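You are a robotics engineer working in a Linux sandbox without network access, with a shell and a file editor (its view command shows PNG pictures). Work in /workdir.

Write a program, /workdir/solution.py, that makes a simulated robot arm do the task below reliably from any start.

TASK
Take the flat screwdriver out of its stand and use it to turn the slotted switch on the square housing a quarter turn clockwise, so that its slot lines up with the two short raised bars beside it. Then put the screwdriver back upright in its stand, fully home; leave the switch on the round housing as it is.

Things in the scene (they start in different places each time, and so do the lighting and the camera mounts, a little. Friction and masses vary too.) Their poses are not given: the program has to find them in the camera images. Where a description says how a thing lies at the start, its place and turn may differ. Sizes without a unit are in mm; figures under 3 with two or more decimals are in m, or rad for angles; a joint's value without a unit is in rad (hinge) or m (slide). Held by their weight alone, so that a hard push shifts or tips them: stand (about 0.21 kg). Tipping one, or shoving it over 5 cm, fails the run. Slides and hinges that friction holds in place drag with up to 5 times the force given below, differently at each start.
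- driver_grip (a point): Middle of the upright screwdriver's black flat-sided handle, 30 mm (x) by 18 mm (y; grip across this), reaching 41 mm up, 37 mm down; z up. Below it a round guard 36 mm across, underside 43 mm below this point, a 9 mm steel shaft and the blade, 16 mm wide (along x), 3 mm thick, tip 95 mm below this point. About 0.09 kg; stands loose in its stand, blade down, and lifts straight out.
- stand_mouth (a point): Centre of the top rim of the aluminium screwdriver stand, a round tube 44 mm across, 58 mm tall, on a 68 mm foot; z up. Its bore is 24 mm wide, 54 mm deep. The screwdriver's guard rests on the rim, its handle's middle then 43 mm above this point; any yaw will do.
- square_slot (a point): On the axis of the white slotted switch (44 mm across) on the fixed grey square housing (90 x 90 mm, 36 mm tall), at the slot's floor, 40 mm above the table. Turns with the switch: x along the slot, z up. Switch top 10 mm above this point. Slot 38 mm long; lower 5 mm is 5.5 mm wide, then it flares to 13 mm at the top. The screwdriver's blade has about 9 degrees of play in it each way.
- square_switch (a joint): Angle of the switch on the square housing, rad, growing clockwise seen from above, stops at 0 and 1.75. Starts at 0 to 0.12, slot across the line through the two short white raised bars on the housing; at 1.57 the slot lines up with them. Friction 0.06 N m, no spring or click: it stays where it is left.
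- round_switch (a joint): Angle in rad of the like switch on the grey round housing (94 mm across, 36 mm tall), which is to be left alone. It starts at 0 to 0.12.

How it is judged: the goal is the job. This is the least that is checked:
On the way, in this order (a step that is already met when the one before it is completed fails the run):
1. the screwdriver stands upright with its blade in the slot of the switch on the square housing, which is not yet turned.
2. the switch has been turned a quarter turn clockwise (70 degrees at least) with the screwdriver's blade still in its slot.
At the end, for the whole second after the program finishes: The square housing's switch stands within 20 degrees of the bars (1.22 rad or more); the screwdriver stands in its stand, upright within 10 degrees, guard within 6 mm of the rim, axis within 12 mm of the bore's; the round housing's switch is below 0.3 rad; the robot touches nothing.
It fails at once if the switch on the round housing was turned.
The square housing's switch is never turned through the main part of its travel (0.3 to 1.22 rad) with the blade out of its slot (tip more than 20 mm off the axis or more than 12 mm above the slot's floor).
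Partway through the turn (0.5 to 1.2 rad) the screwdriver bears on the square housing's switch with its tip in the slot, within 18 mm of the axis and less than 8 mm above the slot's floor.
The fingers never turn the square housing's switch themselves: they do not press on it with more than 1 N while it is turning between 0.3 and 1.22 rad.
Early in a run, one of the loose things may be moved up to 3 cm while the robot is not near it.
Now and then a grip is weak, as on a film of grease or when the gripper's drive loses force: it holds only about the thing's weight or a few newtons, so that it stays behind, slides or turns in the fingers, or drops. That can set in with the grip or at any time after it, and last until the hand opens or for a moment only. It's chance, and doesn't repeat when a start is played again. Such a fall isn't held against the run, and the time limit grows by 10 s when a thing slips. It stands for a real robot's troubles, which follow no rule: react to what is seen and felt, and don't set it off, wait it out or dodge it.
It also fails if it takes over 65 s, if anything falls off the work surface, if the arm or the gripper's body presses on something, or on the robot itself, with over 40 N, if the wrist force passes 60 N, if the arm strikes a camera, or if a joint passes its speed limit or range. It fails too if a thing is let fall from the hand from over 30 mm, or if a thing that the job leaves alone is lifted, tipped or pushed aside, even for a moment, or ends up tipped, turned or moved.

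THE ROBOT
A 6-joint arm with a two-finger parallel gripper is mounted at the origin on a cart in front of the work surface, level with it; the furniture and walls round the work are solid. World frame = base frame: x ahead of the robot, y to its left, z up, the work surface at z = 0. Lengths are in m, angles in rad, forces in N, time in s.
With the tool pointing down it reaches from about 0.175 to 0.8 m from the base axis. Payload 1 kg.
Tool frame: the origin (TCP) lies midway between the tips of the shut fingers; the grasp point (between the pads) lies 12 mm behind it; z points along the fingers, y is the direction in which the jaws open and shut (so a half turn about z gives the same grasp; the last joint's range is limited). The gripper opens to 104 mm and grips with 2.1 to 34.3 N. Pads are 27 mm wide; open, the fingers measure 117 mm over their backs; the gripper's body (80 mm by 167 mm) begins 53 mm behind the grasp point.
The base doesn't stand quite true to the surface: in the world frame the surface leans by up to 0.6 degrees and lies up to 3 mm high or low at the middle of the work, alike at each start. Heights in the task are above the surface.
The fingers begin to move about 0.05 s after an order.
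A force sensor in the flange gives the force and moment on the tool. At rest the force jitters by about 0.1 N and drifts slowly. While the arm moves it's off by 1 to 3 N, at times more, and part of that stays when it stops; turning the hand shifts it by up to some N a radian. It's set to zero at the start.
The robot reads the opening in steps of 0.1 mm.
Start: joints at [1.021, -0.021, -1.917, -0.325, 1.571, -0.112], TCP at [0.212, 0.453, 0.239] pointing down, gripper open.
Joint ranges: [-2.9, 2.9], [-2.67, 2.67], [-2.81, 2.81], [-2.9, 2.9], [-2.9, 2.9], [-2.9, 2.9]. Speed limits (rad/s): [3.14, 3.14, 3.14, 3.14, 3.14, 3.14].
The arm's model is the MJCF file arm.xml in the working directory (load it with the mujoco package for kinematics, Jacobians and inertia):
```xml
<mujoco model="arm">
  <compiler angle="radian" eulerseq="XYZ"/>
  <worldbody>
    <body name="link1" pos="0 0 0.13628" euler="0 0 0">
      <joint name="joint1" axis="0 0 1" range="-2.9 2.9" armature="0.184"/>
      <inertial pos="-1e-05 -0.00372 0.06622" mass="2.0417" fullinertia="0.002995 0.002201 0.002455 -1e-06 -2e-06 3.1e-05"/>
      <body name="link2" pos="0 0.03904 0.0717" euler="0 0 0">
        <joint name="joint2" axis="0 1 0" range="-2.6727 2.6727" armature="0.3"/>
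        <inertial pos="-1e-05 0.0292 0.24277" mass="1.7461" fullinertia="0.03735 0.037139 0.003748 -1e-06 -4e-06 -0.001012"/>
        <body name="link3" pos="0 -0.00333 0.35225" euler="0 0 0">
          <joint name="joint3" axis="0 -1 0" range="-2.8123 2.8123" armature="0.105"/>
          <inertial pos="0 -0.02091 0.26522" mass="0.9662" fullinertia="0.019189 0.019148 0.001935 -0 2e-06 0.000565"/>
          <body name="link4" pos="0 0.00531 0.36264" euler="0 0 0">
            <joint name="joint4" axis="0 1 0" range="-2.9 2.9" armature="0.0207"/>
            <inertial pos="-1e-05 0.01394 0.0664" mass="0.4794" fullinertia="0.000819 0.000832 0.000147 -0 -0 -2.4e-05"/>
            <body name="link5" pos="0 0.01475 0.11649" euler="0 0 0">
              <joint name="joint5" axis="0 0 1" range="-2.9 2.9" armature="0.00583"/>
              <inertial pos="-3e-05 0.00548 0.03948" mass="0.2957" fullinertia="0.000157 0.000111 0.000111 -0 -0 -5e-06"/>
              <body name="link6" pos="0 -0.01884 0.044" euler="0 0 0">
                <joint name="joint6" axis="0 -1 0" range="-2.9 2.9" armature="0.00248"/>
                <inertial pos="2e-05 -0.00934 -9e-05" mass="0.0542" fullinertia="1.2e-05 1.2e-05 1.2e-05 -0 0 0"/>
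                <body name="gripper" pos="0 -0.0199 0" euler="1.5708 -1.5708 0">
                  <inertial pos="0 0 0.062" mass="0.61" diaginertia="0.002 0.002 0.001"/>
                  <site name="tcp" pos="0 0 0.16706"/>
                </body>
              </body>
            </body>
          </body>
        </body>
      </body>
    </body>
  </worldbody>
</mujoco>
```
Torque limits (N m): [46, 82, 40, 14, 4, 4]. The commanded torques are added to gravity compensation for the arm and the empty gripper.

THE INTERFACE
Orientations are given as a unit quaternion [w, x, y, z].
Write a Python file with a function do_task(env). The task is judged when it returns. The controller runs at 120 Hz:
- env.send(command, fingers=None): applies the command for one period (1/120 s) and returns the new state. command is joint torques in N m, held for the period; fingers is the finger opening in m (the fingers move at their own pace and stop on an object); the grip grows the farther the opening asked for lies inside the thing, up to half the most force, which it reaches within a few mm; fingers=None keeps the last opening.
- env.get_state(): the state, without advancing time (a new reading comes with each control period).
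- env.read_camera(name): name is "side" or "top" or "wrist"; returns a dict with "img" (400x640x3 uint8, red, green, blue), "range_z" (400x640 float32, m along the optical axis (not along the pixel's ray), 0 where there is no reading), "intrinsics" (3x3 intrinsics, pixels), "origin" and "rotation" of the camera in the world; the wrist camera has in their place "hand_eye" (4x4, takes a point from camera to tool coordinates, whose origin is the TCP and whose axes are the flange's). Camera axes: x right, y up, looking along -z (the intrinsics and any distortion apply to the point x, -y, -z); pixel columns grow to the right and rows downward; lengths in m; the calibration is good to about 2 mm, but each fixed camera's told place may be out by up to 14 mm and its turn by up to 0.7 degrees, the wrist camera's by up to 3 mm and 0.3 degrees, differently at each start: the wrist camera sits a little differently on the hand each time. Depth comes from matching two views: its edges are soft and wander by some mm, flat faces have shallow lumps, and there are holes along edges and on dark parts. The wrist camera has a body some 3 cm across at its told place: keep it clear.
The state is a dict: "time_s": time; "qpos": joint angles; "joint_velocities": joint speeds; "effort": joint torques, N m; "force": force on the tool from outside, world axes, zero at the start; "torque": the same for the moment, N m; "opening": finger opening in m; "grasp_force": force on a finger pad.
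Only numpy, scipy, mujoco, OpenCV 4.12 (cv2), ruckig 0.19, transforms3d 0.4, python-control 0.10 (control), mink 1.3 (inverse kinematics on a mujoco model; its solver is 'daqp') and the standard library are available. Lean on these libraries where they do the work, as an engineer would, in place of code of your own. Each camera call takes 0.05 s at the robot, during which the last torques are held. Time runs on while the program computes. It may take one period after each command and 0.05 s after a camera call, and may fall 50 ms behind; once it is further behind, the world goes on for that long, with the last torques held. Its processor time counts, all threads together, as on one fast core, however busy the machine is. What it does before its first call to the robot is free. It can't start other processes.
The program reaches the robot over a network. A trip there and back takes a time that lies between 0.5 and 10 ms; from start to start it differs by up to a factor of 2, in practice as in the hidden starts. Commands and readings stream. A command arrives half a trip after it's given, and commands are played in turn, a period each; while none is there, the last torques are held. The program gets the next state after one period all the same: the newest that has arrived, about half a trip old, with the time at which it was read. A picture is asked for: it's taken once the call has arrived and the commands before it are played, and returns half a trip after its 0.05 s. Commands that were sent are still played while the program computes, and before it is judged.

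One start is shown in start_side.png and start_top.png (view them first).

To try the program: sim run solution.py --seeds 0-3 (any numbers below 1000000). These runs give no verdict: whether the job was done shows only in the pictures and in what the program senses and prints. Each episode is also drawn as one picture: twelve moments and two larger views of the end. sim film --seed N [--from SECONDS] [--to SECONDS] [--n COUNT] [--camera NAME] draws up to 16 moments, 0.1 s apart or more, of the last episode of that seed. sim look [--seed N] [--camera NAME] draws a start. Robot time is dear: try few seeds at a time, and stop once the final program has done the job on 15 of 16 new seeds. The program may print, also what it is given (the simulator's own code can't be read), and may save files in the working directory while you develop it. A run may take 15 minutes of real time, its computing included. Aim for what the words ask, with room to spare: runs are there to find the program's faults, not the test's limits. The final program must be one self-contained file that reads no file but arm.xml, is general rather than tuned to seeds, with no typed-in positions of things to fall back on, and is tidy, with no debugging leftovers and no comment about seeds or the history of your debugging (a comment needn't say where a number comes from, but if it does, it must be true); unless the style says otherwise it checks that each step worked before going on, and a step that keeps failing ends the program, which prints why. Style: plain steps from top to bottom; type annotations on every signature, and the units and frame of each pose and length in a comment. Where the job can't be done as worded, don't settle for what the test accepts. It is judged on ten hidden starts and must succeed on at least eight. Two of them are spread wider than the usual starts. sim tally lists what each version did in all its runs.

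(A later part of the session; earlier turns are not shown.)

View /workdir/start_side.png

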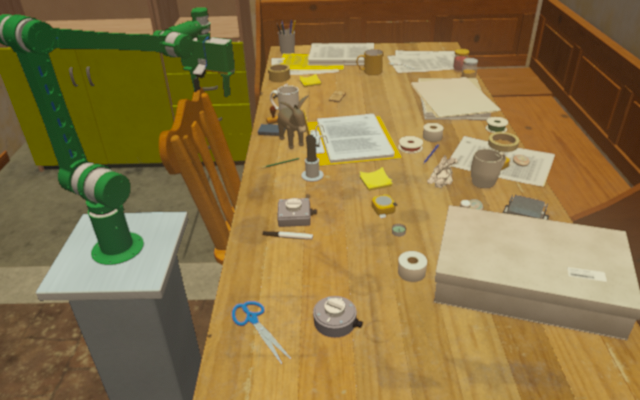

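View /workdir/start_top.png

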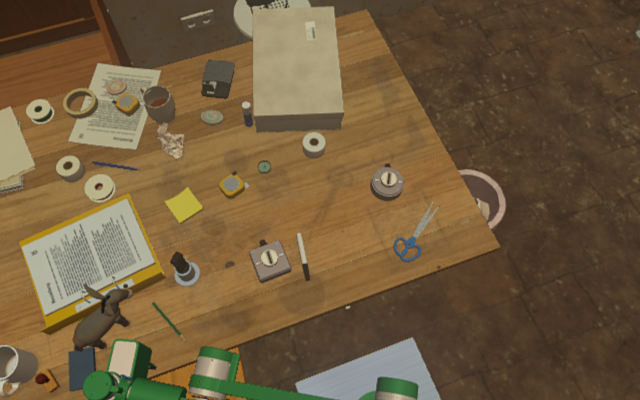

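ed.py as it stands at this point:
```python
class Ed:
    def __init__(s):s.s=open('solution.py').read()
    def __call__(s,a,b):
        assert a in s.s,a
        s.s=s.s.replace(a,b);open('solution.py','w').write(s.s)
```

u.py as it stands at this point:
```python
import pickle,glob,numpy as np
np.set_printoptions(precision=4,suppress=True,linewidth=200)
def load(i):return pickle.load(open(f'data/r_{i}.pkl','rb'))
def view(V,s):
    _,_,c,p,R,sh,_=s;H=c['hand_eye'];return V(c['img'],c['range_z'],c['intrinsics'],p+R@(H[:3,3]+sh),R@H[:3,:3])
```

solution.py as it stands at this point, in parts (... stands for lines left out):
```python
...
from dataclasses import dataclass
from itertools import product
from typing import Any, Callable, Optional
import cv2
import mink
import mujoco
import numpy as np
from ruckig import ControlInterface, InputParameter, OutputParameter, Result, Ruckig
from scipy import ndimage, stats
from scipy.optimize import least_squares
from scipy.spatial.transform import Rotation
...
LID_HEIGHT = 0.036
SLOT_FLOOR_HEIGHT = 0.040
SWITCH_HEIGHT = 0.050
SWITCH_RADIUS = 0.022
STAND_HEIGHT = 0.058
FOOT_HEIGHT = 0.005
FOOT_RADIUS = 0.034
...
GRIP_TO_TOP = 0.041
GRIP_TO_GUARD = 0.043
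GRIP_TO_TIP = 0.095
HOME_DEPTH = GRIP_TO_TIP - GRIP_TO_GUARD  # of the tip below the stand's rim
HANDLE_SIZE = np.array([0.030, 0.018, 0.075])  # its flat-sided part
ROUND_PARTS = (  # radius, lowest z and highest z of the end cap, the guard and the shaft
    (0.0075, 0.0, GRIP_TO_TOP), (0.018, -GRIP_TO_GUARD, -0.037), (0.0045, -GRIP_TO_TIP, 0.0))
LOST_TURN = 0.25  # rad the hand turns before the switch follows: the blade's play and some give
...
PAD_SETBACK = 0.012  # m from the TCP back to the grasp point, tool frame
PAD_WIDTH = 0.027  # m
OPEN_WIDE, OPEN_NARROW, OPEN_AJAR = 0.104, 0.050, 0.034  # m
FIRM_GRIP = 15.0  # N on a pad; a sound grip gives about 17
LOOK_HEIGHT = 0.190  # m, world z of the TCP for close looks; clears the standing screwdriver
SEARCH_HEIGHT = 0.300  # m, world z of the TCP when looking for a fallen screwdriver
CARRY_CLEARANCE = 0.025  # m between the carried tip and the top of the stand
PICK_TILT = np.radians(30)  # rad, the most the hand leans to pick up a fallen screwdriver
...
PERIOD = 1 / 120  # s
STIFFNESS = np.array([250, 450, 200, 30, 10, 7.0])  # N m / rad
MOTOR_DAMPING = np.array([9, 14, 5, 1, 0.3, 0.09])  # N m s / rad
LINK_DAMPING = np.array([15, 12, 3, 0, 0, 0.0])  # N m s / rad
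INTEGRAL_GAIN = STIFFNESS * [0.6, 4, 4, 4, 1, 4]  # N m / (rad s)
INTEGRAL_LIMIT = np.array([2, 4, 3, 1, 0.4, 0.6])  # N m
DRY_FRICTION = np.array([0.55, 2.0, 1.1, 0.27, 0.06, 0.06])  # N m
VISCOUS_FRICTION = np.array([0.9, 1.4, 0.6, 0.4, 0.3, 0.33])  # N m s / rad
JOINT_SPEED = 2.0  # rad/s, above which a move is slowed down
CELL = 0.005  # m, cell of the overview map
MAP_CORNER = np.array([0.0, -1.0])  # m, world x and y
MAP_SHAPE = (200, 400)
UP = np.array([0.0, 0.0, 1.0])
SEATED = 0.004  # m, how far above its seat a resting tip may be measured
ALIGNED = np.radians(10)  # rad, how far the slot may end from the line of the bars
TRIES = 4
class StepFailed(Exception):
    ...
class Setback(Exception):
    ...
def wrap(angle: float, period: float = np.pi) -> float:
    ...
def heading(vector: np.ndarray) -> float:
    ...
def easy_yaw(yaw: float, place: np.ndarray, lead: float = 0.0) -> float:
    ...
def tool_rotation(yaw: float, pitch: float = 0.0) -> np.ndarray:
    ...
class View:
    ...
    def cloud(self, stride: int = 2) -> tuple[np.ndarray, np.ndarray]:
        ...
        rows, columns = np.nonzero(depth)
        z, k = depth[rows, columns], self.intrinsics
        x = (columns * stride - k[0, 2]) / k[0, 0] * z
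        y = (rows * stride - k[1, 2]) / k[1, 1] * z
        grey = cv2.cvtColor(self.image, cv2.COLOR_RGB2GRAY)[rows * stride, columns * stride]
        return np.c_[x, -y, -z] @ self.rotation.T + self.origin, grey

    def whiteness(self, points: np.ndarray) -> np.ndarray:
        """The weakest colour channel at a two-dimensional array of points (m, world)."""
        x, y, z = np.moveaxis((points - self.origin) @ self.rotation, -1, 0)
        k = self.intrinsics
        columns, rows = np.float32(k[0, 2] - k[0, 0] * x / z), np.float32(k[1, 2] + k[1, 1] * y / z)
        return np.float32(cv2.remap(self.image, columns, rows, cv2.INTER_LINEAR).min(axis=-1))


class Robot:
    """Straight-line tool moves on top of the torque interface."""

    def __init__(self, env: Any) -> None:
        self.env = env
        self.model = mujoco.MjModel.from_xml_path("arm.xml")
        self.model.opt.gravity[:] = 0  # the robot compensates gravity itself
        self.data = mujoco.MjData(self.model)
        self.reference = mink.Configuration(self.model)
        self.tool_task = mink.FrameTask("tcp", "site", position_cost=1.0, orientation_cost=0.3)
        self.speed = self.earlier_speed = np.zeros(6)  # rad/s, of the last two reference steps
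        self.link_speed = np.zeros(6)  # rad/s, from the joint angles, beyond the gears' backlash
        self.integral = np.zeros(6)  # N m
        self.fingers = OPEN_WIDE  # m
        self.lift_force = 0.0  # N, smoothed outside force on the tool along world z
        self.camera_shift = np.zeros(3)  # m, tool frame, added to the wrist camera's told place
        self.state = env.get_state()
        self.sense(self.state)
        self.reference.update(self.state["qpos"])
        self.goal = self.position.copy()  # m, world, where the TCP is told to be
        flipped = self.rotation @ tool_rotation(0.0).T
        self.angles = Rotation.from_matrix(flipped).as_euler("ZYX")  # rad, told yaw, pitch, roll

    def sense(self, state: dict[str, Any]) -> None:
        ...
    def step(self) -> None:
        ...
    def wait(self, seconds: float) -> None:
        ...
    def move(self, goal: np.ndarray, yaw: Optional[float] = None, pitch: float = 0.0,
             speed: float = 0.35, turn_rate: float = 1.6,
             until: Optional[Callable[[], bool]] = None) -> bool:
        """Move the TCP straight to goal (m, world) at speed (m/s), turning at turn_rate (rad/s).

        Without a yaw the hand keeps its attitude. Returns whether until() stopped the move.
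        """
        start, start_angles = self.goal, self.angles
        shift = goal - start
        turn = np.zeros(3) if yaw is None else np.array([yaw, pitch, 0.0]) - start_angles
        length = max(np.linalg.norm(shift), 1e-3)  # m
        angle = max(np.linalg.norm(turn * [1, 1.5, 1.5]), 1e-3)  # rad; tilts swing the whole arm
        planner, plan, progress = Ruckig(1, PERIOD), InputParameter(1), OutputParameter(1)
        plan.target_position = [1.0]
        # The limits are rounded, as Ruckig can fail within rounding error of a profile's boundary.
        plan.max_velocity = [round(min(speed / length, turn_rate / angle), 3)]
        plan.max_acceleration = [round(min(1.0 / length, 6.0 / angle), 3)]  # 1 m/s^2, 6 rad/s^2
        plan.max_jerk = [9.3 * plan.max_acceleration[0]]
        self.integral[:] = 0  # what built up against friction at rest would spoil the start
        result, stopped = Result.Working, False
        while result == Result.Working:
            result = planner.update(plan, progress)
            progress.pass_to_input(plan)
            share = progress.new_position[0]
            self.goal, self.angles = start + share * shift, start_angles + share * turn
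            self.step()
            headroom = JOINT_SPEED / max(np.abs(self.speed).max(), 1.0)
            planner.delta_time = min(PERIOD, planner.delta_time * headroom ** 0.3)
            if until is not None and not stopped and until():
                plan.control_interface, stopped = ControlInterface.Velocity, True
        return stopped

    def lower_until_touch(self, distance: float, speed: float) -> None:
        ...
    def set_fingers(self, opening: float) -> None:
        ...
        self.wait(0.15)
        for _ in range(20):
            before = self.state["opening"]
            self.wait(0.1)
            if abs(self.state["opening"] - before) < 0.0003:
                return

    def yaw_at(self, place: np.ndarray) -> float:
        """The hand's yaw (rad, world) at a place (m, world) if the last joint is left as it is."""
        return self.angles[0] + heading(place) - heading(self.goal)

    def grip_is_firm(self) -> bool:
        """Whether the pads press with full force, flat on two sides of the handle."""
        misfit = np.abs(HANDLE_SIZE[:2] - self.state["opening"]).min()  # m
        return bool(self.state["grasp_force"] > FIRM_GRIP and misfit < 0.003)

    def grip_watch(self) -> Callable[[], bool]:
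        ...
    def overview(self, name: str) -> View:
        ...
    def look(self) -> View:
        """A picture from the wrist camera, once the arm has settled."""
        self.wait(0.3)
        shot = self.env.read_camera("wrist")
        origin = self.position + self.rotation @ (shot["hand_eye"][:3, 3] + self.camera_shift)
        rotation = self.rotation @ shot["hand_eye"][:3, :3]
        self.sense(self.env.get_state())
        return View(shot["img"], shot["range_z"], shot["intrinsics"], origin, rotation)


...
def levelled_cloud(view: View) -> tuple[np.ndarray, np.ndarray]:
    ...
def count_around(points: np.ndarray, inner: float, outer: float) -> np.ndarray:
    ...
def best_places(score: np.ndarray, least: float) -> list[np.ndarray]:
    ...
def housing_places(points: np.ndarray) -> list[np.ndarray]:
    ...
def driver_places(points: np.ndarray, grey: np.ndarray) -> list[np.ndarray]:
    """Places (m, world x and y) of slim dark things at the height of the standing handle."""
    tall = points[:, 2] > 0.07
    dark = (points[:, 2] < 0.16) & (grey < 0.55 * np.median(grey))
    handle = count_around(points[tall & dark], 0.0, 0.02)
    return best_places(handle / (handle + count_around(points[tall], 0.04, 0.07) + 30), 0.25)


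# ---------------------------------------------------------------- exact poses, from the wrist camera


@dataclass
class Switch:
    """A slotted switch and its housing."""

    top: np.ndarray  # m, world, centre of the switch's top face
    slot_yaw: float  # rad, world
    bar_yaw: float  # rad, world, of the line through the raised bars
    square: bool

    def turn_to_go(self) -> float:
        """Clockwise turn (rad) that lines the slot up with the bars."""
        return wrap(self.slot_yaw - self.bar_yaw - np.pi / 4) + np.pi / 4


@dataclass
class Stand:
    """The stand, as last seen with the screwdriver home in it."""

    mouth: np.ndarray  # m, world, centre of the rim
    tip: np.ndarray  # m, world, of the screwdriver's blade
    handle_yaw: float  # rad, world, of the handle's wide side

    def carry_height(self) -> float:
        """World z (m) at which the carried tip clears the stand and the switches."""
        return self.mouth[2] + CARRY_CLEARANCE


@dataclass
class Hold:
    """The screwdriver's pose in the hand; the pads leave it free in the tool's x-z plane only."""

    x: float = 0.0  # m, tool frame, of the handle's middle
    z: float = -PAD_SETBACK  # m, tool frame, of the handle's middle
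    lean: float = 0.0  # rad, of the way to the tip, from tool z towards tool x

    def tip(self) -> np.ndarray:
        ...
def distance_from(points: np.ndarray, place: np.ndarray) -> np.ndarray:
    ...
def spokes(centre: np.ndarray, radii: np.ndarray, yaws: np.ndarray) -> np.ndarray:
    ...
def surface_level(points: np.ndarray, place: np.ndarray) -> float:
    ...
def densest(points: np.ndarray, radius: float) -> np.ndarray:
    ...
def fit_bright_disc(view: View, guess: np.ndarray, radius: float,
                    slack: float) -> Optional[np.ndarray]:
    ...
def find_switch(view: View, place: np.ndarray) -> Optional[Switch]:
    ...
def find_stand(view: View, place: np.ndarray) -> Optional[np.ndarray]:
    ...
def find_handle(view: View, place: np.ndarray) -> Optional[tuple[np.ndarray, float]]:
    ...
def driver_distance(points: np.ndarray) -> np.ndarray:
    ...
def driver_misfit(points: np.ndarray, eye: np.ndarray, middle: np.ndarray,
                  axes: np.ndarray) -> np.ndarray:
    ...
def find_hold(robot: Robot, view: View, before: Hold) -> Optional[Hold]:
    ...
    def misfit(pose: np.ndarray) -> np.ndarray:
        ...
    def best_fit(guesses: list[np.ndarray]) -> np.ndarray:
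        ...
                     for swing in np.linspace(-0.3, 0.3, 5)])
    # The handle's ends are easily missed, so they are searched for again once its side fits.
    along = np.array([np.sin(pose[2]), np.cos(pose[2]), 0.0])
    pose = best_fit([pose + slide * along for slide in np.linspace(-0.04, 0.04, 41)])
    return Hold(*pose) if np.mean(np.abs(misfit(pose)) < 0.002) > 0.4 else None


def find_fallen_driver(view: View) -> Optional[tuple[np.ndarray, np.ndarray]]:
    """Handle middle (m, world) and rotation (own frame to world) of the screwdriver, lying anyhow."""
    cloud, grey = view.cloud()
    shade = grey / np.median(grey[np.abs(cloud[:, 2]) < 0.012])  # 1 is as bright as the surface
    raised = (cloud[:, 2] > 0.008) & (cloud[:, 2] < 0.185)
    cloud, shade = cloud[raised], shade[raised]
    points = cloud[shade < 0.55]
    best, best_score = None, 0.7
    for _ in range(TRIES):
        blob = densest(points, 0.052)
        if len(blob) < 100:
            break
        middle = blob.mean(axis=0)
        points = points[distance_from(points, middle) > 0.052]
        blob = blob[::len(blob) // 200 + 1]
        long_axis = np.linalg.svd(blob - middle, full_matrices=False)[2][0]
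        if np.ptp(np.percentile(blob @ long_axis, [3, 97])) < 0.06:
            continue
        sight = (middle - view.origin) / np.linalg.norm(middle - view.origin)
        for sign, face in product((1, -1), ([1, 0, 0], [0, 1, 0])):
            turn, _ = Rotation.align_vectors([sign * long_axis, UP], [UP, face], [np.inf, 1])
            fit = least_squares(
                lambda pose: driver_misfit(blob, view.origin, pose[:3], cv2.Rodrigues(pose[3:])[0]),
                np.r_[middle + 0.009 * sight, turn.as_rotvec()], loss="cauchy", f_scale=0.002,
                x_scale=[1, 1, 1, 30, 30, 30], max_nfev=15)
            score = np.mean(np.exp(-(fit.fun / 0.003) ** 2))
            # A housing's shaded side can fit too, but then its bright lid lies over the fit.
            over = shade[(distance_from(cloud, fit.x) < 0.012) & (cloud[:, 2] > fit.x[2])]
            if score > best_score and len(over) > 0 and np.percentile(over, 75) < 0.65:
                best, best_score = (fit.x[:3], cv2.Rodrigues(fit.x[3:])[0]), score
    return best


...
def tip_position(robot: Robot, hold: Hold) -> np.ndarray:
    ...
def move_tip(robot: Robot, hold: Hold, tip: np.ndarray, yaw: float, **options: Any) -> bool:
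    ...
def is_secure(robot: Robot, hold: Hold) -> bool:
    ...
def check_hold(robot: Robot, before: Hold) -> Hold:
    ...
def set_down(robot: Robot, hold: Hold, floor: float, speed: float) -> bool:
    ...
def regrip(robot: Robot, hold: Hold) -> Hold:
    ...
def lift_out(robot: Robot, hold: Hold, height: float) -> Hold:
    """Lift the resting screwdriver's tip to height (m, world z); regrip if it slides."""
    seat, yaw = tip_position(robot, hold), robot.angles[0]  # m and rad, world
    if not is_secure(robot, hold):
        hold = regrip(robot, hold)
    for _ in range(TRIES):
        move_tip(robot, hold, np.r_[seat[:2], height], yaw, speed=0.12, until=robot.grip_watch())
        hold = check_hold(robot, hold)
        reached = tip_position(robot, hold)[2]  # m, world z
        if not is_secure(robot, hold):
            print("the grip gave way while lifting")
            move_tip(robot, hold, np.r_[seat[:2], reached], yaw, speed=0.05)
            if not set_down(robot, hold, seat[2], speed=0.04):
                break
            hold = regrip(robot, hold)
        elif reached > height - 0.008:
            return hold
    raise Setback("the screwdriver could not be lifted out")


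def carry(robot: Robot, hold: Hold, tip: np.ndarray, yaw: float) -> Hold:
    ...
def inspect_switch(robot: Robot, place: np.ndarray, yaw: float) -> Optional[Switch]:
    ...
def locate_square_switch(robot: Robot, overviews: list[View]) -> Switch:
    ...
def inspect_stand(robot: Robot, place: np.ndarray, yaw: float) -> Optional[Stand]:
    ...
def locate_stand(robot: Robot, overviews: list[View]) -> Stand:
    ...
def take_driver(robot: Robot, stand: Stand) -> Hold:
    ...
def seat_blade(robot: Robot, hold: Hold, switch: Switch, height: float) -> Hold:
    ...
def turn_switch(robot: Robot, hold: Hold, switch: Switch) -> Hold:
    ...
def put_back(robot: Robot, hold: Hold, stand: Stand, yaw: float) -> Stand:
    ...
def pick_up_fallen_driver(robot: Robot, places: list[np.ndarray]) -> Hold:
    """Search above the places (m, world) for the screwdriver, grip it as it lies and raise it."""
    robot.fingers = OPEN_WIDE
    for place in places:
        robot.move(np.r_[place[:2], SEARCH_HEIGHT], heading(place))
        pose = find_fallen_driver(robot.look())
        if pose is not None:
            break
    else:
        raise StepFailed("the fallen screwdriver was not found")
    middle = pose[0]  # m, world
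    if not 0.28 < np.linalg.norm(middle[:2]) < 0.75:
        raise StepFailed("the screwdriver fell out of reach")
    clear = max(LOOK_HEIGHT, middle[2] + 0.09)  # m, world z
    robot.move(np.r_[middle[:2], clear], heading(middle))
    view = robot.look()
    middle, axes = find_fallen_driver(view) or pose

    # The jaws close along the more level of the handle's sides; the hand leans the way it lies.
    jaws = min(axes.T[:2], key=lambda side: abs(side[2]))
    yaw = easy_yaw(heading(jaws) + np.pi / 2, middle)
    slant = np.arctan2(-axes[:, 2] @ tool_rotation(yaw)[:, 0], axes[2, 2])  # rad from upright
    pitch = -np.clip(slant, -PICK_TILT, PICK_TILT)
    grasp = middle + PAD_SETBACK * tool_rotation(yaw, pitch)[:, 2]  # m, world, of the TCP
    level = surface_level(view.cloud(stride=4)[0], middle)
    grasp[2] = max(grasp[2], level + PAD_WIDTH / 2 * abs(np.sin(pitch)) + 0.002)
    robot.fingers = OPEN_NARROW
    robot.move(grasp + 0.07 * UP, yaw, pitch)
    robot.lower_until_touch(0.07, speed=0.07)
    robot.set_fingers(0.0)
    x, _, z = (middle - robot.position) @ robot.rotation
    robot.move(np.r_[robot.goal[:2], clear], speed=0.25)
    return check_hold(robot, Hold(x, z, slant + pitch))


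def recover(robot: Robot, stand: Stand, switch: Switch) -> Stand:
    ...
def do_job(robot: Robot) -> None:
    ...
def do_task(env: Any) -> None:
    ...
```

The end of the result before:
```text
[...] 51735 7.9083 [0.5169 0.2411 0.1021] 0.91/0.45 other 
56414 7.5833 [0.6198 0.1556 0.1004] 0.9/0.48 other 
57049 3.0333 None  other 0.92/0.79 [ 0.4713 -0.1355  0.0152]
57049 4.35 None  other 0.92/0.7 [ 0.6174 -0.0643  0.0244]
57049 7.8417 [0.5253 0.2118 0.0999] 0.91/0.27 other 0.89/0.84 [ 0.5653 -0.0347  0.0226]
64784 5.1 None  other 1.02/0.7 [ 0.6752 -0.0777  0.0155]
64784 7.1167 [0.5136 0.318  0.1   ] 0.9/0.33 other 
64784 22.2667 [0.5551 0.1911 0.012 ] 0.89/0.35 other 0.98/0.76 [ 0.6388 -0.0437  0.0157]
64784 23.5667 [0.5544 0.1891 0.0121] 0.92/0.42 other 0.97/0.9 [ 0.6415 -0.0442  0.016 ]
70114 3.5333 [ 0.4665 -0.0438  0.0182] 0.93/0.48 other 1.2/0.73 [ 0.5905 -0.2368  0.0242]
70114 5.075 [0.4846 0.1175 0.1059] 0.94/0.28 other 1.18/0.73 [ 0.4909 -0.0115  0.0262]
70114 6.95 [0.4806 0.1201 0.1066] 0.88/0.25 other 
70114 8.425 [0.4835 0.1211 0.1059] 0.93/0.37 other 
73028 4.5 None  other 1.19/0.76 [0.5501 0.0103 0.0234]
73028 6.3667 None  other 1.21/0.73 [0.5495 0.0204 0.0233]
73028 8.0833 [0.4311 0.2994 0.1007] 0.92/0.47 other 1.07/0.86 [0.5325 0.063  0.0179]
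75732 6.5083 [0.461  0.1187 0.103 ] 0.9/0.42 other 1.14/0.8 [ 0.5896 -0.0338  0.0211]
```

```bash
cd /workdir; python - <<'E'
from ed import Ed;rep=Ed()
s=rep.s
rep(s[s.index("    def whiteness("):s.index("class Robot")],'''    def pixels(self, points: np.ndarray) -> tuple[np.ndarray, np.ndarray]:
        """The columns and rows at which points (m, world) appear."""
        x, y, z = np.moveaxis((points - self.origin) @ self.rotation, -1, 0)
        k = self.intrinsics
        return np.float32(k[0, 2] - k[0, 0] * x / z), np.float32(k[1, 2] + k[1, 1] * y / z)

    def frames(self, point: np.ndarray) -> bool:
        """Whether a point (m, world) lies well inside the picture."""
        (column, row), (height, width) = self.pixels(point), self.depth.shape
        return bool(min(column, width - column, row, height - row) > 50)

    def whiteness(self, points: np.ndarray) -> np.ndarray:
        """The weakest colour channel at a two-dimensional array of points (m, world)."""
        return np.float32(cv2.remap(self.image, *self.pixels(points), cv2.INTER_LINEAR).min(axis=2))


''')
rep('''            if score > best_score and len(over) > 0 and np.percentile(over, 75) < 0.65:
''','''            dark_on_top = len(over) > 0 and np.percentile(over, 75) < 0.7
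            if score > best_score and dark_on_top:
''')
rep("[3, 97])) < 0.06:","[3, 97])) < 0.06 or not view.frames(middle):")
rep("None, 0.7\n","None, 0.75\n")
rep('''    for place in places:
        robot.move(np.r_[place[:2], SEARCH_HEIGHT], heading(place))''','''    for place, swing in product(places, (0.0, np.pi / 2)):
        robot.move(np.r_[place[:2], SEARCH_HEIGHT], heading(place) + swing)''')
rep("    for _ in range(TRIES):\n        blob","    for _ in range(2 * TRIES):\n        blob")
E
python - <<'E'
from u import *
import solution as S
for f in sorted(glob.glob('data/r_*')):
    log,shots=pickle.load(open(f,'rb'))
    print(f[7:12],*[a[0] for s in shots if s[0]=='wrist' and s[6]>.1 and (a:=S.find_fallen_driver(view(S.View,s)))])
E
awk 'length>100{print FILENAME": "FNR}' solution.py; sed -n '1,75p;/handling the screwdriver/,$p' solution.py
```

```text
04135 [0.4769 0.2845 0.1033] [0.4634 0.0937 0.0169] [0.4625 0.0934 0.0167]
04423 [0.4278 0.3432 0.1023]
14472 [0.5908 0.2635 0.1023]
28131 [0.4729 0.2323 0.1018]
29494 [0.4499 0.3137 0.1035] [ 0.4894 -0.2525  0.0215] [ 0.4852 -0.2531  0.0207]
30222 [0.5988 0.2229 0.0994]
30861 [ 0.7014 -0.2334  0.009 ] [ 0.4002  0.4148 -0.0004] [0.5108 0.1903 0.0143]
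51163 [0.5018 0.2512 0.1028] [0.6363 0.117  0.014 ]
51735 [0.5169 0.2411 0.1021]
56414 [0.6198 0.1556 0.1004]
57049 [0.5253 0.2118 0.0999]
64784 [0.5136 0.318  0.1   ] [0.5551 0.1911 0.012 ] [0.5544 0.1891 0.0121]
70114 [0.4806 0.1201 0.1066] [0.4835 0.1211 0.1059]
73028 [0.4311 0.2994 0.1007]
75732 [0.461  0.1187 0.103 ]
solution.py: 335
solution.py: 543
solution.py: 734
"""Turn the square housing's slotted switch with the screwdriver, then put the screwdriver back.

Lengths are in m, angles in rad, forces in N and times in s. Poses are in the world frame unless
a comment says otherwise; a yaw is counter-clockwise about world z, counted from world x.
"""
from dataclasses import dataclass
from itertools import product
from typing import Any, Callable, Optional

import cv2
import mink
import mujoco
import numpy as np
from ruckig import ControlInterface, InputParameter, OutputParameter, Result, Ruckig
from scipy import ndimage, stats
from scipy.optimize import least_squares
from scipy.spatial.transform import Rotation

cv2.setNumThreads(1)

# The things, m; heights are above the work surface.
LID_HEIGHT = 0.036
SLOT_FLOOR_HEIGHT = 0.040
SWITCH_HEIGHT = 0.050
SWITCH_RADIUS = 0.022
STAND_HEIGHT = 0.058
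FOOT_HEIGHT = 0.005
FOOT_RADIUS = 0.034

# The screwdriver, m, in its own frame: origin in the middle of the handle, z away from the tip.
GRIP_TO_TOP = 0.041
GRIP_TO_GUARD = 0.043
GRIP_TO_TIP = 0.095
HOME_DEPTH = GRIP_TO_TIP - GRIP_TO_GUARD  # of the tip below the stand's rim
HANDLE_SIZE = np.array([0.030, 0.018, 0.075])  # its flat-sided part
ROUND_PARTS = (  # radius, lowest z and highest z of the end cap, the guard and the shaft
    (0.0075, 0.0, GRIP_TO_TOP), (0.018, -GRIP_TO_GUARD, -0.037), (0.0045, -GRIP_TO_TIP, 0.0))
LOST_TURN = 0.25  # rad the hand turns before the switch follows: the blade's play and some give

# The hand.
PAD_SETBACK = 0.012  # m from the TCP back to the grasp point, tool frame
PAD_WIDTH = 0.027  # m
OPEN_WIDE, OPEN_NARROW, OPEN_AJAR = 0.104, 0.050, 0.034  # m
FIRM_GRIP = 15.0  # N on a pad; a sound grip gives about 17
LOOK_HEIGHT = 0.190  # m, world z of the TCP for close looks; clears the standing screwdriver
SEARCH_HEIGHT = 0.300  # m, world z of the TCP when looking for a fallen screwdriver
CARRY_CLEARANCE = 0.025  # m between the carried tip and the top of the stand
PICK_TILT = np.radians(30)  # rad, the most the hand leans to pick up a fallen screwdriver

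# The joint controller.
PERIOD = 1 / 120  # s
STIFFNESS = np.array([250, 450, 200, 30, 10, 7.0])  # N m / rad
MOTOR_DAMPING = np.array([9, 14, 5, 1, 0.3, 0.09])  # N m s / rad
LINK_DAMPING = np.array([15, 12, 3, 0, 0, 0.0])  # N m s / rad
INTEGRAL_GAIN = STIFFNESS * [0.6, 4, 4, 4, 1, 4]  # N m / (rad s)
INTEGRAL_LIMIT = np.array([2, 4, 3, 1, 0.4, 0.6])  # N m
DRY_FRICTION = np.array([0.55, 2.0, 1.1, 0.27, 0.06, 0.06])  # N m
VISCOUS_FRICTION = np.array([0.9, 1.4, 0.6, 0.4, 0.3, 0.33])  # N m s / rad
JOINT_SPEED = 2.0  # rad/s, above which a move is slowed down

CELL = 0.005  # m, cell of the overview map
MAP_CORNER = np.array([0.0, -1.0])  # m, world x and y
MAP_SHAPE = (200, 400)
UP = np.array([0.0, 0.0, 1.0])
SEATED = 0.004  # m, how far above its seat a resting tip may be measured
ALIGNED = np.radians(10)  # rad, how far the slot may end from the line of the bars
TRIES = 4


class StepFailed(Exception):
    """A step did not work and trying again will not help."""


class Setback(Exception):
    """A step did not work, but the job can be taken up again from the stand."""
# ---------------------------------------------------------------- handling the screwdriver


def tip_position(robot: Robot, hold: Hold) -> np.ndarray:
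    """Where the blade's tip is (m, world)."""
    return robot.position + robot.rotation @ hold.tip()


def move_tip(robot: Robot, hold: Hold, tip: np.ndarray, yaw: float, **options: Any) -> bool:
    """Bring the screwdriver upright with its tip at a point (m, world), the hand at yaw (rad)."""
    return robot.move(tip - tool_rotation(yaw, hold.lean) @ hold.tip(), yaw, hold.lean, **options)


def is_secure(robot: Robot, hold: Hold) -> bool:
    """Whether the handle sits firmly, straight and deep between the pads."""
    in_place = abs(hold.x) < 0.005 and abs(hold.z + PAD_SETBACK) < 0.008 and abs(hold.lean) < 0.1
    return in_place and robot.grip_is_firm()


def check_hold(robot: Robot, before: Hold) -> Hold:
    """Look at how the screwdriver sits in the hand."""
    for _ in range(2):
        hold = find_hold(robot, robot.look(), before)
        if hold is not None:
            return hold
    raise Setback("the screwdriver is not seen in the hand")


def set_down(robot: Robot, hold: Hold, floor: float, speed: float) -> bool:
    """Lower the screwdriver at speed (m/s) till it rests; did its tip reach floor (m, world z)?"""
    for _ in range(2):
        robot.lower_until_touch(tip_position(robot, hold)[2] - floor + 0.007, speed)
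        if tip_position(robot, hold)[2] < floor + SEATED:
            return True
    return False


def regrip(robot: Robot, hold: Hold) -> Hold:
    """Take a fresh grip on the screwdriver while it rests upright between the fingers."""
    print("taking a fresh grip")
    tip = tip_position(robot, check_hold(robot, hold))  # m, world
    robot.set_fingers(OPEN_AJAR)
    move_tip(robot, Hold(), tip, robot.angles[0], speed=0.1)
    robot.set_fingers(0.0)
    return check_hold(robot, Hold())


def lift_out(robot: Robot, hold: Hold, height: float) -> Hold:
    """Lift the resting screwdriver's tip to height (m, world z); regrip if it slides."""
    seat, yaw = tip_position(robot, hold), robot.angles[0]  # m and rad, world
    if not is_secure(robot, hold):
        hold = regrip(robot, hold)
    for _ in range(TRIES):
        move_tip(robot, hold, np.r_[seat[:2], height], yaw, speed=0.12, until=robot.grip_watch())
        hold = check_hold(robot, hold)
        reached = tip_position(robot, hold)[2]  # m, world z
        if not is_secure(robot, hold):
            print("the grip gave way while lifting")
            move_tip(robot, hold, np.r_[seat[:2], reached], yaw, speed=0.05)
            if not set_down(robot, hold, seat[2], speed=0.04):
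                break
            hold = regrip(robot, hold)
        elif reached > height - 0.008:
            return hold
    raise Setback("the screwdriver could not be lifted out")


def carry(robot: Robot, hold: Hold, tip: np.ndarray, yaw: float) -> Hold:
    """Carry the tip to a point (m, world), hand at yaw (rad); stop and look if the grip weakens."""
    for _ in range(TRIES):
        weakened = move_tip(robot, hold, tip, yaw, speed=0.3, until=robot.grip_watch())
        hold = check_hold(robot, hold)
        now = tip_position(robot, hold)
        if not weakened or distance_from(now, tip) < 0.005:
            return hold
        print("the grip gave way while carrying")
        move_tip(robot, hold, np.r_[now[:2], tip[2]], robot.angles[0], speed=0.1)
    raise Setback("the screwdriver keeps sliding in the hand")


# ---------------------------------------------------------------- the steps


def inspect_switch(robot: Robot, place: np.ndarray, yaw: float) -> Optional[Switch]:
    """Look at the switch near a place (m, world) with the hand at yaw (rad, world)."""
    for rise in (0.0, 0.02):
        robot.move(np.r_[place[:2], LOOK_HEIGHT + rise], yaw)
        switch = find_switch(robot.look(), place)
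        if switch is not None:
            return switch
    return None


def locate_square_switch(robot: Robot, overviews: list[View]) -> Switch:
    """Find the square housing's switch; two looks at it also true up the wrist camera's place."""
    for view in overviews:
        for place in housing_places(levelled_cloud(view)[0]):
            first = inspect_switch(robot, place, heading(place) + 0.9)
            if first is None or not first.square:
                continue
            first_rotation = robot.rotation
            second = inspect_switch(robot, first.top, heading(place) - 0.9)
            if second is None or not second.square:
                continue
            # The camera's offset turns with the hand, while the switch stays where it is.
            turned = (first_rotation - robot.rotation)[:2, :2]
            robot.camera_shift[:2] = np.linalg.solve(turned, (second.top - first.top)[:2])
            second.top += robot.rotation @ robot.camera_shift
            return second
    raise StepFailed("no switch on a square housing was found")


def inspect_stand(robot: Robot, place: np.ndarray, yaw: float) -> Optional[Stand]:
    """Look for the screwdriver fully home near a place (m, world), hand at yaw (rad, world)."""
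    for rise in (0.0, 0.02):
        robot.move(np.r_[place[:2], LOOK_HEIGHT + rise], yaw)
        view = robot.look()
        handle = find_handle(view, place)
        if handle is None:
            continue
        place, handle_yaw = handle
        mouth = find_stand(view, place)
        if mouth is None or distance_from(place, mouth) > 0.011:
            continue
        if abs(place[2] - GRIP_TO_TOP - GRIP_TO_GUARD - mouth[2]) < 0.004:
            return Stand(mouth, np.r_[place[:2], mouth[2] - HOME_DEPTH], handle_yaw)
    return None


def locate_stand(robot: Robot, overviews: list[View]) -> Stand:
    """Find the stand with the screwdriver in it."""
    for view in overviews:
        for place in driver_places(*levelled_cloud(view)):
            stand = inspect_stand(robot, place, heading(place))
            if stand is not None:
                return stand
    raise StepFailed("no screwdriver in a stand was found")


def take_driver(robot: Robot, stand: Stand) -> Hold:
    """Grip the handle across its flat sides and lift the screwdriver clear of the stand."""
    robot.fingers = OPEN_NARROW
    seen = inspect_stand(robot, stand.tip, easy_yaw(stand.handle_yaw, stand.mouth))
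    if seen is None:
        raise Setback("the screwdriver is no longer seen in its stand")
    stand.mouth = seen.mouth
    yaw = robot.angles[0] + wrap(seen.handle_yaw - robot.angles[0])  # rad, world
    move_tip(robot, Hold(), seen.tip + 0.07 * UP, yaw)
    move_tip(robot, Hold(), seen.tip, yaw, speed=0.15)
    robot.wait(0.1)
    robot.set_fingers(0.0)
    if abs(robot.state["opening"] - HANDLE_SIZE[1]) > 0.004:
        robot.set_fingers(OPEN_NARROW)
        raise Setback("the fingers did not close on the handle's flat sides")
    return lift_out(robot, check_hold(robot, Hold()), stand.carry_height())


def seat_blade(robot: Robot, hold: Hold, switch: Switch, height: float) -> Hold:
    """Carry the tip at height (m, world z) to the switch and stand the blade on the slot's floor."""
    yaw = easy_yaw(switch.slot_yaw, switch.top, lead=switch.turn_to_go() / 2)  # rad, world
    hold = carry(robot, hold, np.r_[switch.top[:2], height], yaw)
    floor = switch.top[2] - SWITCH_HEIGHT + SLOT_FLOOR_HEIGHT  # m, world z
    for sideways in (0.0, 0.003, -0.003):  # m, across the slot
        above = switch.top + 0.006 * UP + sideways * tool_rotation(yaw)[:, 1]
        move_tip(robot, hold, above, yaw, speed=0.1, until=robot.grip_watch())
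        hold = check_hold(robot, hold)
        move_tip(robot, hold, above, yaw, speed=0.1)
        set_down(robot, hold, floor, speed=0.02)
        hold = check_hold(robot, hold)
        if tip_position(robot, hold)[2] < floor + SEATED:
            return hold
        print("the blade did not reach the slot's floor")
    raise Setback("the blade will not go into the slot")


def turn_switch(robot: Robot, hold: Hold, switch: Switch) -> Hold:
    """Turn the seated blade until the slot should line up with the bars, then unload it."""
    lost = np.copysign(LOST_TURN, switch.turn_to_go())  # rad
    end_yaw = robot.angles[0] - switch.turn_to_go() - lost  # rad, world
    pivot = np.r_[switch.top[:2], tip_position(robot, hold)[2]]  # m, world
    for _ in range(TRIES):
        if not is_secure(robot, hold):
            hold = regrip(robot, hold)
        start_yaw = robot.angles[0]
        slipped = move_tip(robot, hold, pivot, end_yaw, turn_rate=0.8,
                           until=lambda: not robot.grip_is_firm())
        robot.wait(0.15)
        back = np.clip(start_yaw - robot.angles[0], -LOST_TURN, LOST_TURN)  # rad
        move_tip(robot, hold, pivot, robot.angles[0] + back, turn_rate=0.8)
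        if not slipped:
            return hold
        print("the grip gave way while turning")
        hold = check_hold(robot, hold)
    raise Setback("the handle keeps slipping during the turn")


def put_back(robot: Robot, hold: Hold, stand: Stand, yaw: float) -> Stand:
    """Lower the screwdriver into the stand, hand at yaw (rad, world), let go and see it is home."""
    above = np.r_[stand.mouth[:2], stand.carry_height()]  # m, world
    for ahead in (0.0, 0.005, -0.005):  # m along tool x, the way the tip is least well known
        target = above + ahead * tool_rotation(yaw)[:, 0]
        hold = carry(robot, hold, target, yaw)
        entry = min(stand.mouth[2] + 0.008, tip_position(robot, hold)[2])  # m, world z
        move_tip(robot, hold, np.r_[target[:2], entry], yaw, speed=0.1)
        if set_down(robot, hold, stand.tip[2], speed=0.04):
            break
        hold = check_hold(robot, hold)
        if tip_position(robot, hold)[2] < stand.tip[2] + 2 * SEATED:  # it settles when let go
            break
        print("the screwdriver did not go fully into the stand")
        move_tip(robot, hold, target, yaw, speed=0.1)
    else:
        raise StepFailed("the screwdriver will not go into its stand")
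    robot.set_fingers(OPEN_NARROW)
    robot.move(np.r_[robot.goal[:2], LOOK_HEIGHT], speed=0.2)
    seen = inspect_stand(robot, stand.mouth, yaw)
    if seen is None:
        raise Setback("the screwdriver is not seen home in its stand")
    return seen


def pick_up_fallen_driver(robot: Robot, places: list[np.ndarray]) -> Hold:
    """Search above the places (m, world) for the screwdriver, grip it as it lies and raise it."""
    robot.fingers = OPEN_WIDE
    for place, swing in product(places, (0.0, np.pi / 2)):
        robot.move(np.r_[place[:2], SEARCH_HEIGHT], heading(place) + swing)
        pose = find_fallen_driver(robot.look())
        if pose is not None:
            break
    else:
        raise StepFailed("the fallen screwdriver was not found")
    middle = pose[0]  # m, world
    if not 0.28 < np.linalg.norm(middle[:2]) < 0.75:
        raise StepFailed("the screwdriver fell out of reach")
    clear = max(LOOK_HEIGHT, middle[2] + 0.09)  # m, world z
    robot.move(np.r_[middle[:2], clear], heading(middle))
    view = robot.look()
    middle, axes = find_fallen_driver(view) or pose

    # The jaws close along the more level of the handle's sides; the hand leans the way it lies.
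    jaws = min(axes.T[:2], key=lambda side: abs(side[2]))
    yaw = easy_yaw(heading(jaws) + np.pi / 2, middle)
    slant = np.arctan2(-axes[:, 2] @ tool_rotation(yaw)[:, 0], axes[2, 2])  # rad from upright
    pitch = -np.clip(slant, -PICK_TILT, PICK_TILT)
    grasp = middle + PAD_SETBACK * tool_rotation(yaw, pitch)[:, 2]  # m, world, of the TCP
    level = surface_level(view.cloud(stride=4)[0], middle)
    grasp[2] = max(grasp[2], level + PAD_WIDTH / 2 * abs(np.sin(pitch)) + 0.002)
    robot.fingers = OPEN_NARROW
    robot.move(grasp + 0.07 * UP, yaw, pitch)
    robot.lower_until_touch(0.07, speed=0.07)
    robot.set_fingers(0.0)
    x, _, z = (middle - robot.position) @ robot.rotation
    robot.move(np.r_[robot.goal[:2], clear], speed=0.25)
    return check_hold(robot, Hold(x, z, slant + pitch))


def recover(robot: Robot, stand: Stand, switch: Switch) -> Stand:
    """Get the screwdriver home again, whether it is in the hand, in the stand or has fallen."""
    for _ in range(TRIES):
        try:
            here = robot.goal.copy()  # m, world
            hold = find_hold(robot, robot.look(), Hold(lean=robot.angles[1]))
            if hold is None:
                if robot.grip_is_firm():
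                    raise StepFailed("the screwdriver's pose in the hand cannot be made out")
                robot.set_fingers(OPEN_NARROW)
            robot.move(np.r_[here[:2], max(here[2], LOOK_HEIGHT + 0.02)], speed=0.2)
            if hold is None:
                if distance_from(here, stand.mouth) < 0.04:
                    seen = inspect_stand(robot, stand.mouth, robot.angles[0])
                    if seen is not None:
                        return seen
                hold = pick_up_fallen_driver(robot, [here, stand.mouth, switch.top])
            yaw = robot.yaw_at(stand.mouth)
            if abs(hold.lean) > 0.3:  # the leaning hand goes on the side towards the switch
                side = np.sign(heading(switch.top) - heading(stand.mouth)) * np.sign(hold.lean)
                yaw = heading(stand.mouth) + side * np.pi / 2
            # The stand may have been knocked; it shows in front of the held screwdriver.
            behind = stand.mouth - 0.05 * tool_rotation(yaw)[:, 1]  # m, world
            robot.move(np.r_[behind[:2], LOOK_HEIGHT + 0.02], yaw)
            mouth = find_stand(robot.look(), stand.mouth)
            if mouth is not None:
                stand.mouth = mouth
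            return put_back(robot, hold, stand, yaw)
        except Setback as setback:
            print(f"setback: {setback}")
    raise StepFailed("the screwdriver could not be brought back to its stand")


def do_job(robot: Robot) -> None:
    """The job from start to end; after a setback it starts again from the stand."""
    overviews = [robot.overview("top"), robot.overview("side")]
    robot.move(robot.goal + 0.02 * UP)
    switch = locate_square_switch(robot, overviews)
    stand = locate_stand(robot, overviews)
    for _ in range(TRIES):
        seated = False
        try:
            hold = take_driver(robot, stand)
            hold = seat_blade(robot, hold, switch, stand.carry_height())
            seated = True
            hold = turn_switch(robot, hold, switch)
            hold = lift_out(robot, hold, stand.carry_height())
            stand = put_back(robot, hold, stand, robot.yaw_at(stand.mouth))
        except Setback as setback:
            print(f"setback: {setback}")
            stand = recover(robot, stand, switch)
        if not seated:
            continue
        switch = inspect_switch(robot, switch.top, robot.yaw_at(switch.top))
        if switch is None:
            raise StepFailed("the switch cannot be seen to check the turn")
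        print(f"the slot is {np.degrees(switch.turn_to_go()):.1f} degrees short of the bars")
        if abs(switch.turn_to_go()) < ALIGNED:
            return
    raise StepFailed("the slot still does not line up with the bars")


def do_task(env: Any) -> None:
    """Do the job and say how it ended."""
    robot = Robot(env)
    try:
        do_job(robot)
        print("done: the switch is turned and the screwdriver is home")
    except StepFailed as failure:
        print(f"giving up: {failure}")
    robot.wait(0.1)
```

```bash
cd /workdir; python - <<'E'
from ed import Ed;rep=Ed()
rep("from scipy import ndimage, stats","from scipy import ndimage")
rep("0.104, 0.050, 0.034","0.104, 0.050, 0.038")
rep('''def find_fallen_driver(view: View) -> Optional[tuple[np.ndarray, np.ndarray]]:
    """Handle middle (m, world) and rotation (own frame to world) of the screwdriver, lying anyhow."""
    cloud, grey = view.cloud()
''','''def find_fallen_driver(view: View, place: np.ndarray,
                       reach: float) -> Optional[tuple[np.ndarray, np.ndarray]]:
    """The screwdriver, lying anyhow within reach (m) of a place (m, world).

    Gives the handle's middle (m, world) and the rotation from its own frame to the world.
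    """
    cloud, grey = view.cloud()
    lowest = surface_level(cloud, place) + HANDLE_SIZE[1] / 2  # m, world z
''')
rep("(cloud[:, 2] > 0.008) & (cloud[:, 2] < 0.185)","(cloud[:, 2] > lowest) & (cloud[:, 2] < 0.185)")
rep("cloud[shade < 0.55]","cloud[(shade < 0.55) & (distance_from(cloud, place) < reach)]")
rep("score > best_score and dark_on_top:","score > best_score and dark_on_top and fit.x[2] > lowest:")
rep("find_fallen_driver(robot.look())","find_fallen_driver(robot.look(), place, 0.22)")
rep("find_fallen_driver(view) or","find_fallen_driver(view, middle, 0.07) or")
rep('''    return in_place and robot.grip_is_firm()''','''    return in_place and robot.grip_is_firm() and robot.state["opening"] < HANDLE_SIZE[:2].mean()''')
rep("def is_secure(",'''def aim_tip(robot: Robot, hold: Hold, tip: np.ndarray) -> None:
    """Bring the tip down to a point (m, world), or just under it if it has slid lower already."""
    height = min(tip[2], tip_position(robot, hold)[2])  # m, world z
    move_tip(robot, hold, np.r_[tip[:2], height], robot.angles[0], speed=0.1,
             until=robot.grip_watch())


def is_secure(''')
rep('''        move_tip(robot, hold, above, yaw, speed=0.1, until=robot.grip_watch())
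        hold = check_hold(robot, hold)
        move_tip(robot, hold, above, yaw, speed=0.1)
''','''        aim_tip(robot, hold, above)
''')
rep('''slot's floor")
    raise''','''slot's floor")
        move_tip(robot, hold, above, yaw, speed=0.1)
    raise''')
rep('''to the switch and stand the blade on the slot's floor."""''','''to the switch and stand the blade in its slot."""''')
rep('''def put_back(robot: Robot, hold: Hold, stand: Stand, yaw: float) -> Stand:
    """Lower the screwdriver into the stand, hand at yaw (rad, world), let go and see it is home."""
    above = np.r_[stand.mouth[:2], stand.carry_height()]  # m, world
''','''def carry_to_stand(robot: Robot, hold: Hold, stand: Stand, switch: Switch) -> Hold:
    """Carry the screwdriver to just short of the stand, which then shows beside it."""
    way = heading(stand.mouth - switch.top)  # rad, world
    short = stand.mouth - 0.05 * tool_rotation(way)[:, 0]  # m, world
    yaw = easy_yaw(way + np.pi / 2, stand.mouth)  # rad, world
    return carry(robot, hold, np.r_[short[:2], stand.carry_height()], yaw)


def put_back(robot: Robot, hold: Hold, stand: Stand) -> Stand:
    """From beside the stand, lower the screwdriver into it, let go and see that it is home."""
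    mouth = find_stand(robot.look(), stand.mouth)  # m, world
    if mouth is None:
        print("the stand is not seen; going by where it was last seen")
    else:
        stand.mouth = mouth
    above, yaw = np.r_[stand.mouth[:2], stand.carry_height()], robot.angles[0]  # m and rad, world
''')
rep('''        entry = min(stand.mouth[2] + 0.008, tip_position(robot, hold)[2])  # m, world z
        move_tip(robot, hold, np.r_[target[:2], entry], yaw, speed=0.1)
''','''        aim_tip(robot, hold, np.r_[target[:2], stand.mouth[2] + 0.008])
''')
s=rep.s
rep(s[s.index("            yaw = robot.yaw_at(stand.mouth)\n"):s.index("        except Setback as setback:\n            print(f\"setback: {setback}\")\n    raise")],'''            return put_back(robot, carry_to_stand(robot, hold, stand, switch), stand)
''')
rep('''    short = stand.mouth - 0.05''','''    if abs(hold.lean) > 0.3:
        # Held askew after a fall: the hand comes upright, ready to lean over towards the switch.
        side = np.sign(heading(switch.top) - heading(stand.mouth)) * np.sign(hold.lean)
        beside = stand.mouth - 0.05 * tool_rotation(heading(stand.mouth))[:, 0]  # m, world
        robot.move(np.r_[beside[:2], LOOK_HEIGHT + 0.02], heading(stand.mouth) + side * np.pi / 2)
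        return check_hold(robot, hold)
    way = heading(stand.mouth - switch.top)  # rad, world
    short = stand.mouth - 0.05''')
rep('''beside it."""
    way = heading(stand.mouth - switch.top)  # rad, world
''','''beside it."""
''')
rep("            stand = put_back(robot, hold, stand, robot.yaw_at(stand.mouth))","            hold = carry_to_stand(robot, hold, stand, switch)\n            stand = put_back(robot, hold, stand)")
s=rep.s
rep(s[s.index("    def yaw_at("):s.index("    def grip_is_firm")],"")
rep("robot.yaw_at(switch.top)","heading(switch.top)")
rep('''        print(f"the slot is {np.degrees(switch.turn_to_go()):.1f} degrees short of the bars")''','''        print(f"the slot is {np.degrees(abs(switch.turn_to_go())):.1f} degrees off the bars")''')
rep('''        self.wait(0.3)
        shot''','''        self.wait(self.stop_time + 0.3 - self.state["time_s"])
        shot''')
rep("        return stopped\n","        self.stop_time = self.state[\"time_s\"]\n        return stopped\n")
rep("        self.state = env.get_state()\n","        self.stop_time = 0.0  # s, when the last move ended\n        self.state = env.get_state()\n")
rep('''in the hand; the pads leave it free in the tool's x-z plane only."""''','''in the hand; the pads keep it in the tool's x-z plane."""''')
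rep('''            return hold
    raise Setback("the screwdriver is not seen in the hand")''','''            return hold
        robot.wait(0.1)
    raise Setback("the screwdriver is not seen in the hand")''')
rep('self.wait(self.stop_time + 0.3 - self.state["time_s"])','self.wait(max(0.05, self.stop_time + 0.3 - self.state["time_s"]))')
E
awk 'length>100{print FNR}' solution.py
(cat solution.py; echo WHEN=1; cat inj_drop.py harness.py) > dev.py; sim run dev.py --seeds 14
cat solution.py harness.py > dev.py; sim run dev.py --seeds 10;  sim run dev.py --seeds 15-21
```

```text
333
seed 14: ran (65.85 s, 0.63 s of it while the program computed)
  peaks (forces smoothed over 0.04 s; joint_speed as a share of its limit): {'wrist_N': 5.71, 'joint_speed': 0.67}
  printed:
    ID 30861
    INJECTED 18.2583
    setback: the screwdriver is not seen in the hand
    the screwdriver did not go fully into the stand
    the slot is 0.6 degrees off the bars
    done: the switch is turned and the screwdriver is home
    grip pct [16.8519 16.8919 17.0911]
seed 14 drawn, picture: /workdir/pics/film_34_14.png
1 run
seed 10: ran (31.13 s, 0.12 s of it while the program computed)
  peaks (forces smoothed over 0.04 s; joint_speed as a share of its limit): {'wrist_N': 6.26, 'joint_speed': 0.53}
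  printed:
    ID 64784
    the slot is 2.1 degrees off the bars
    done: the switch is turned and the screwdriver is home
    grip pct [17.1186 17.1421 17.1481]
seed 10 drawn, picture: /workdir/pics/film_35_10.png
1 run
seed 15: ran (30.51 s, 0.1 s of it while the program computed)
  peaks (forces smoothed over 0.04 s; joint_speed as a share of its limit): {'wrist_N': 6.03, 'joint_speed': 0.54}
  printed:
    ID 33326
    the slot is 1.0 degrees off the bars
    done: the switch is turned and the screwdriver is home
    grip pct [17.1299 17.13   17.135 ]
seed 16: ran (31.26 s, 0.1 s of it while the program computed)
  peaks (forces smoothed over 0.04 s; joint_speed as a share of its limit): {'wrist_N': 6.2, 'joint_speed': 0.54}
  printed:
    ID 78474
    the slot is 0.2 degrees off the bars
    done: the switch is turned and the screwdriver is home
    grip pct [17.0945 17.0954 17.1451]
seed 17: ran (30.4 s, 0.17 s of it while the program computed)
  peaks (forces smoothed over 0.04 s; joint_speed as a share of its limit): {'wrist_N': 5.34, 'joint_speed': 0.53}
  printed:
    ID 36905
    the slot is 0.7 degrees off the bars
    done: the switch is turned and the screwdriver is home
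    grip pct [17.144  17.1464 17.1472]
seed 18: ran (30.79 s, 0.1 s of it while the program computed)
  peaks (forces smoothed over 0.04 s; joint_speed as a share of its limit): {'wrist_N': 3.65, 'joint_speed': 0.53}
  printed:
    ID 26009
    the slot is 1.2 degrees off the bars
    done: the switch is turned and the screwdriver is home
    grip pct [17.1266 17.1283 17.1291]
seed 19: ran (29.77 s, 0.1 s of it while the program computed)
  peaks (forces smoothed over 0.04 s; joint_speed as a share of its limit): {'wrist_N': 3.19, 'joint_speed': 0.53}
  printed:
    ID 99511
    the slot is 0.7 degrees off the bars
    done: the switch is turned and the screwdriver is home
    grip pct [17.1451 17.1477 17.1483]
seed 20: ran (32.23 s, 0.12 s of it while the program computed)
  peaks (forces smoothed over 0.04 s; joint_speed as a share of its limit): {'wrist_N': 5.2, 'joint_speed': 0.54}
  printed:
    ID 90889
    the slot is 0.6 degrees off the bars
    done: the switch is turned and the screwdriver is home
    grip pct [17.1387 17.1389 17.1447]
seed 21: ran (29.88 s, 0.18 s of it while the program computed)
  peaks (forces smoothed over 0.04 s; joint_speed as a share of its limit): {'wrist_N': 6.14, 'joint_speed': 0.53}
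  printed:
    ID 61064
    the slot is 0.3 degrees off the bars
    done: the switch is turned and the screwdriver is home
    grip pct [17.1383 17.1392 17.1417]
seed 15 drawn, picture: /workdir/pics/film_42_15.png
seed 16 drawn, picture: /workdir/pics/film_42_16.png
seed 17 drawn, picture: /workdir/pics/film_42_17.png
seed 18 drawn, picture: /workdir/pics/film_42_18.png
seed 19 drawn, picture: /workdir/pics/film_42_19.png
seed 20 drawn, picture: /workdir/pics/film_42_20.png
seed 21 drawn, picture: /workdir/pics/film_42_21.png
7 run
```

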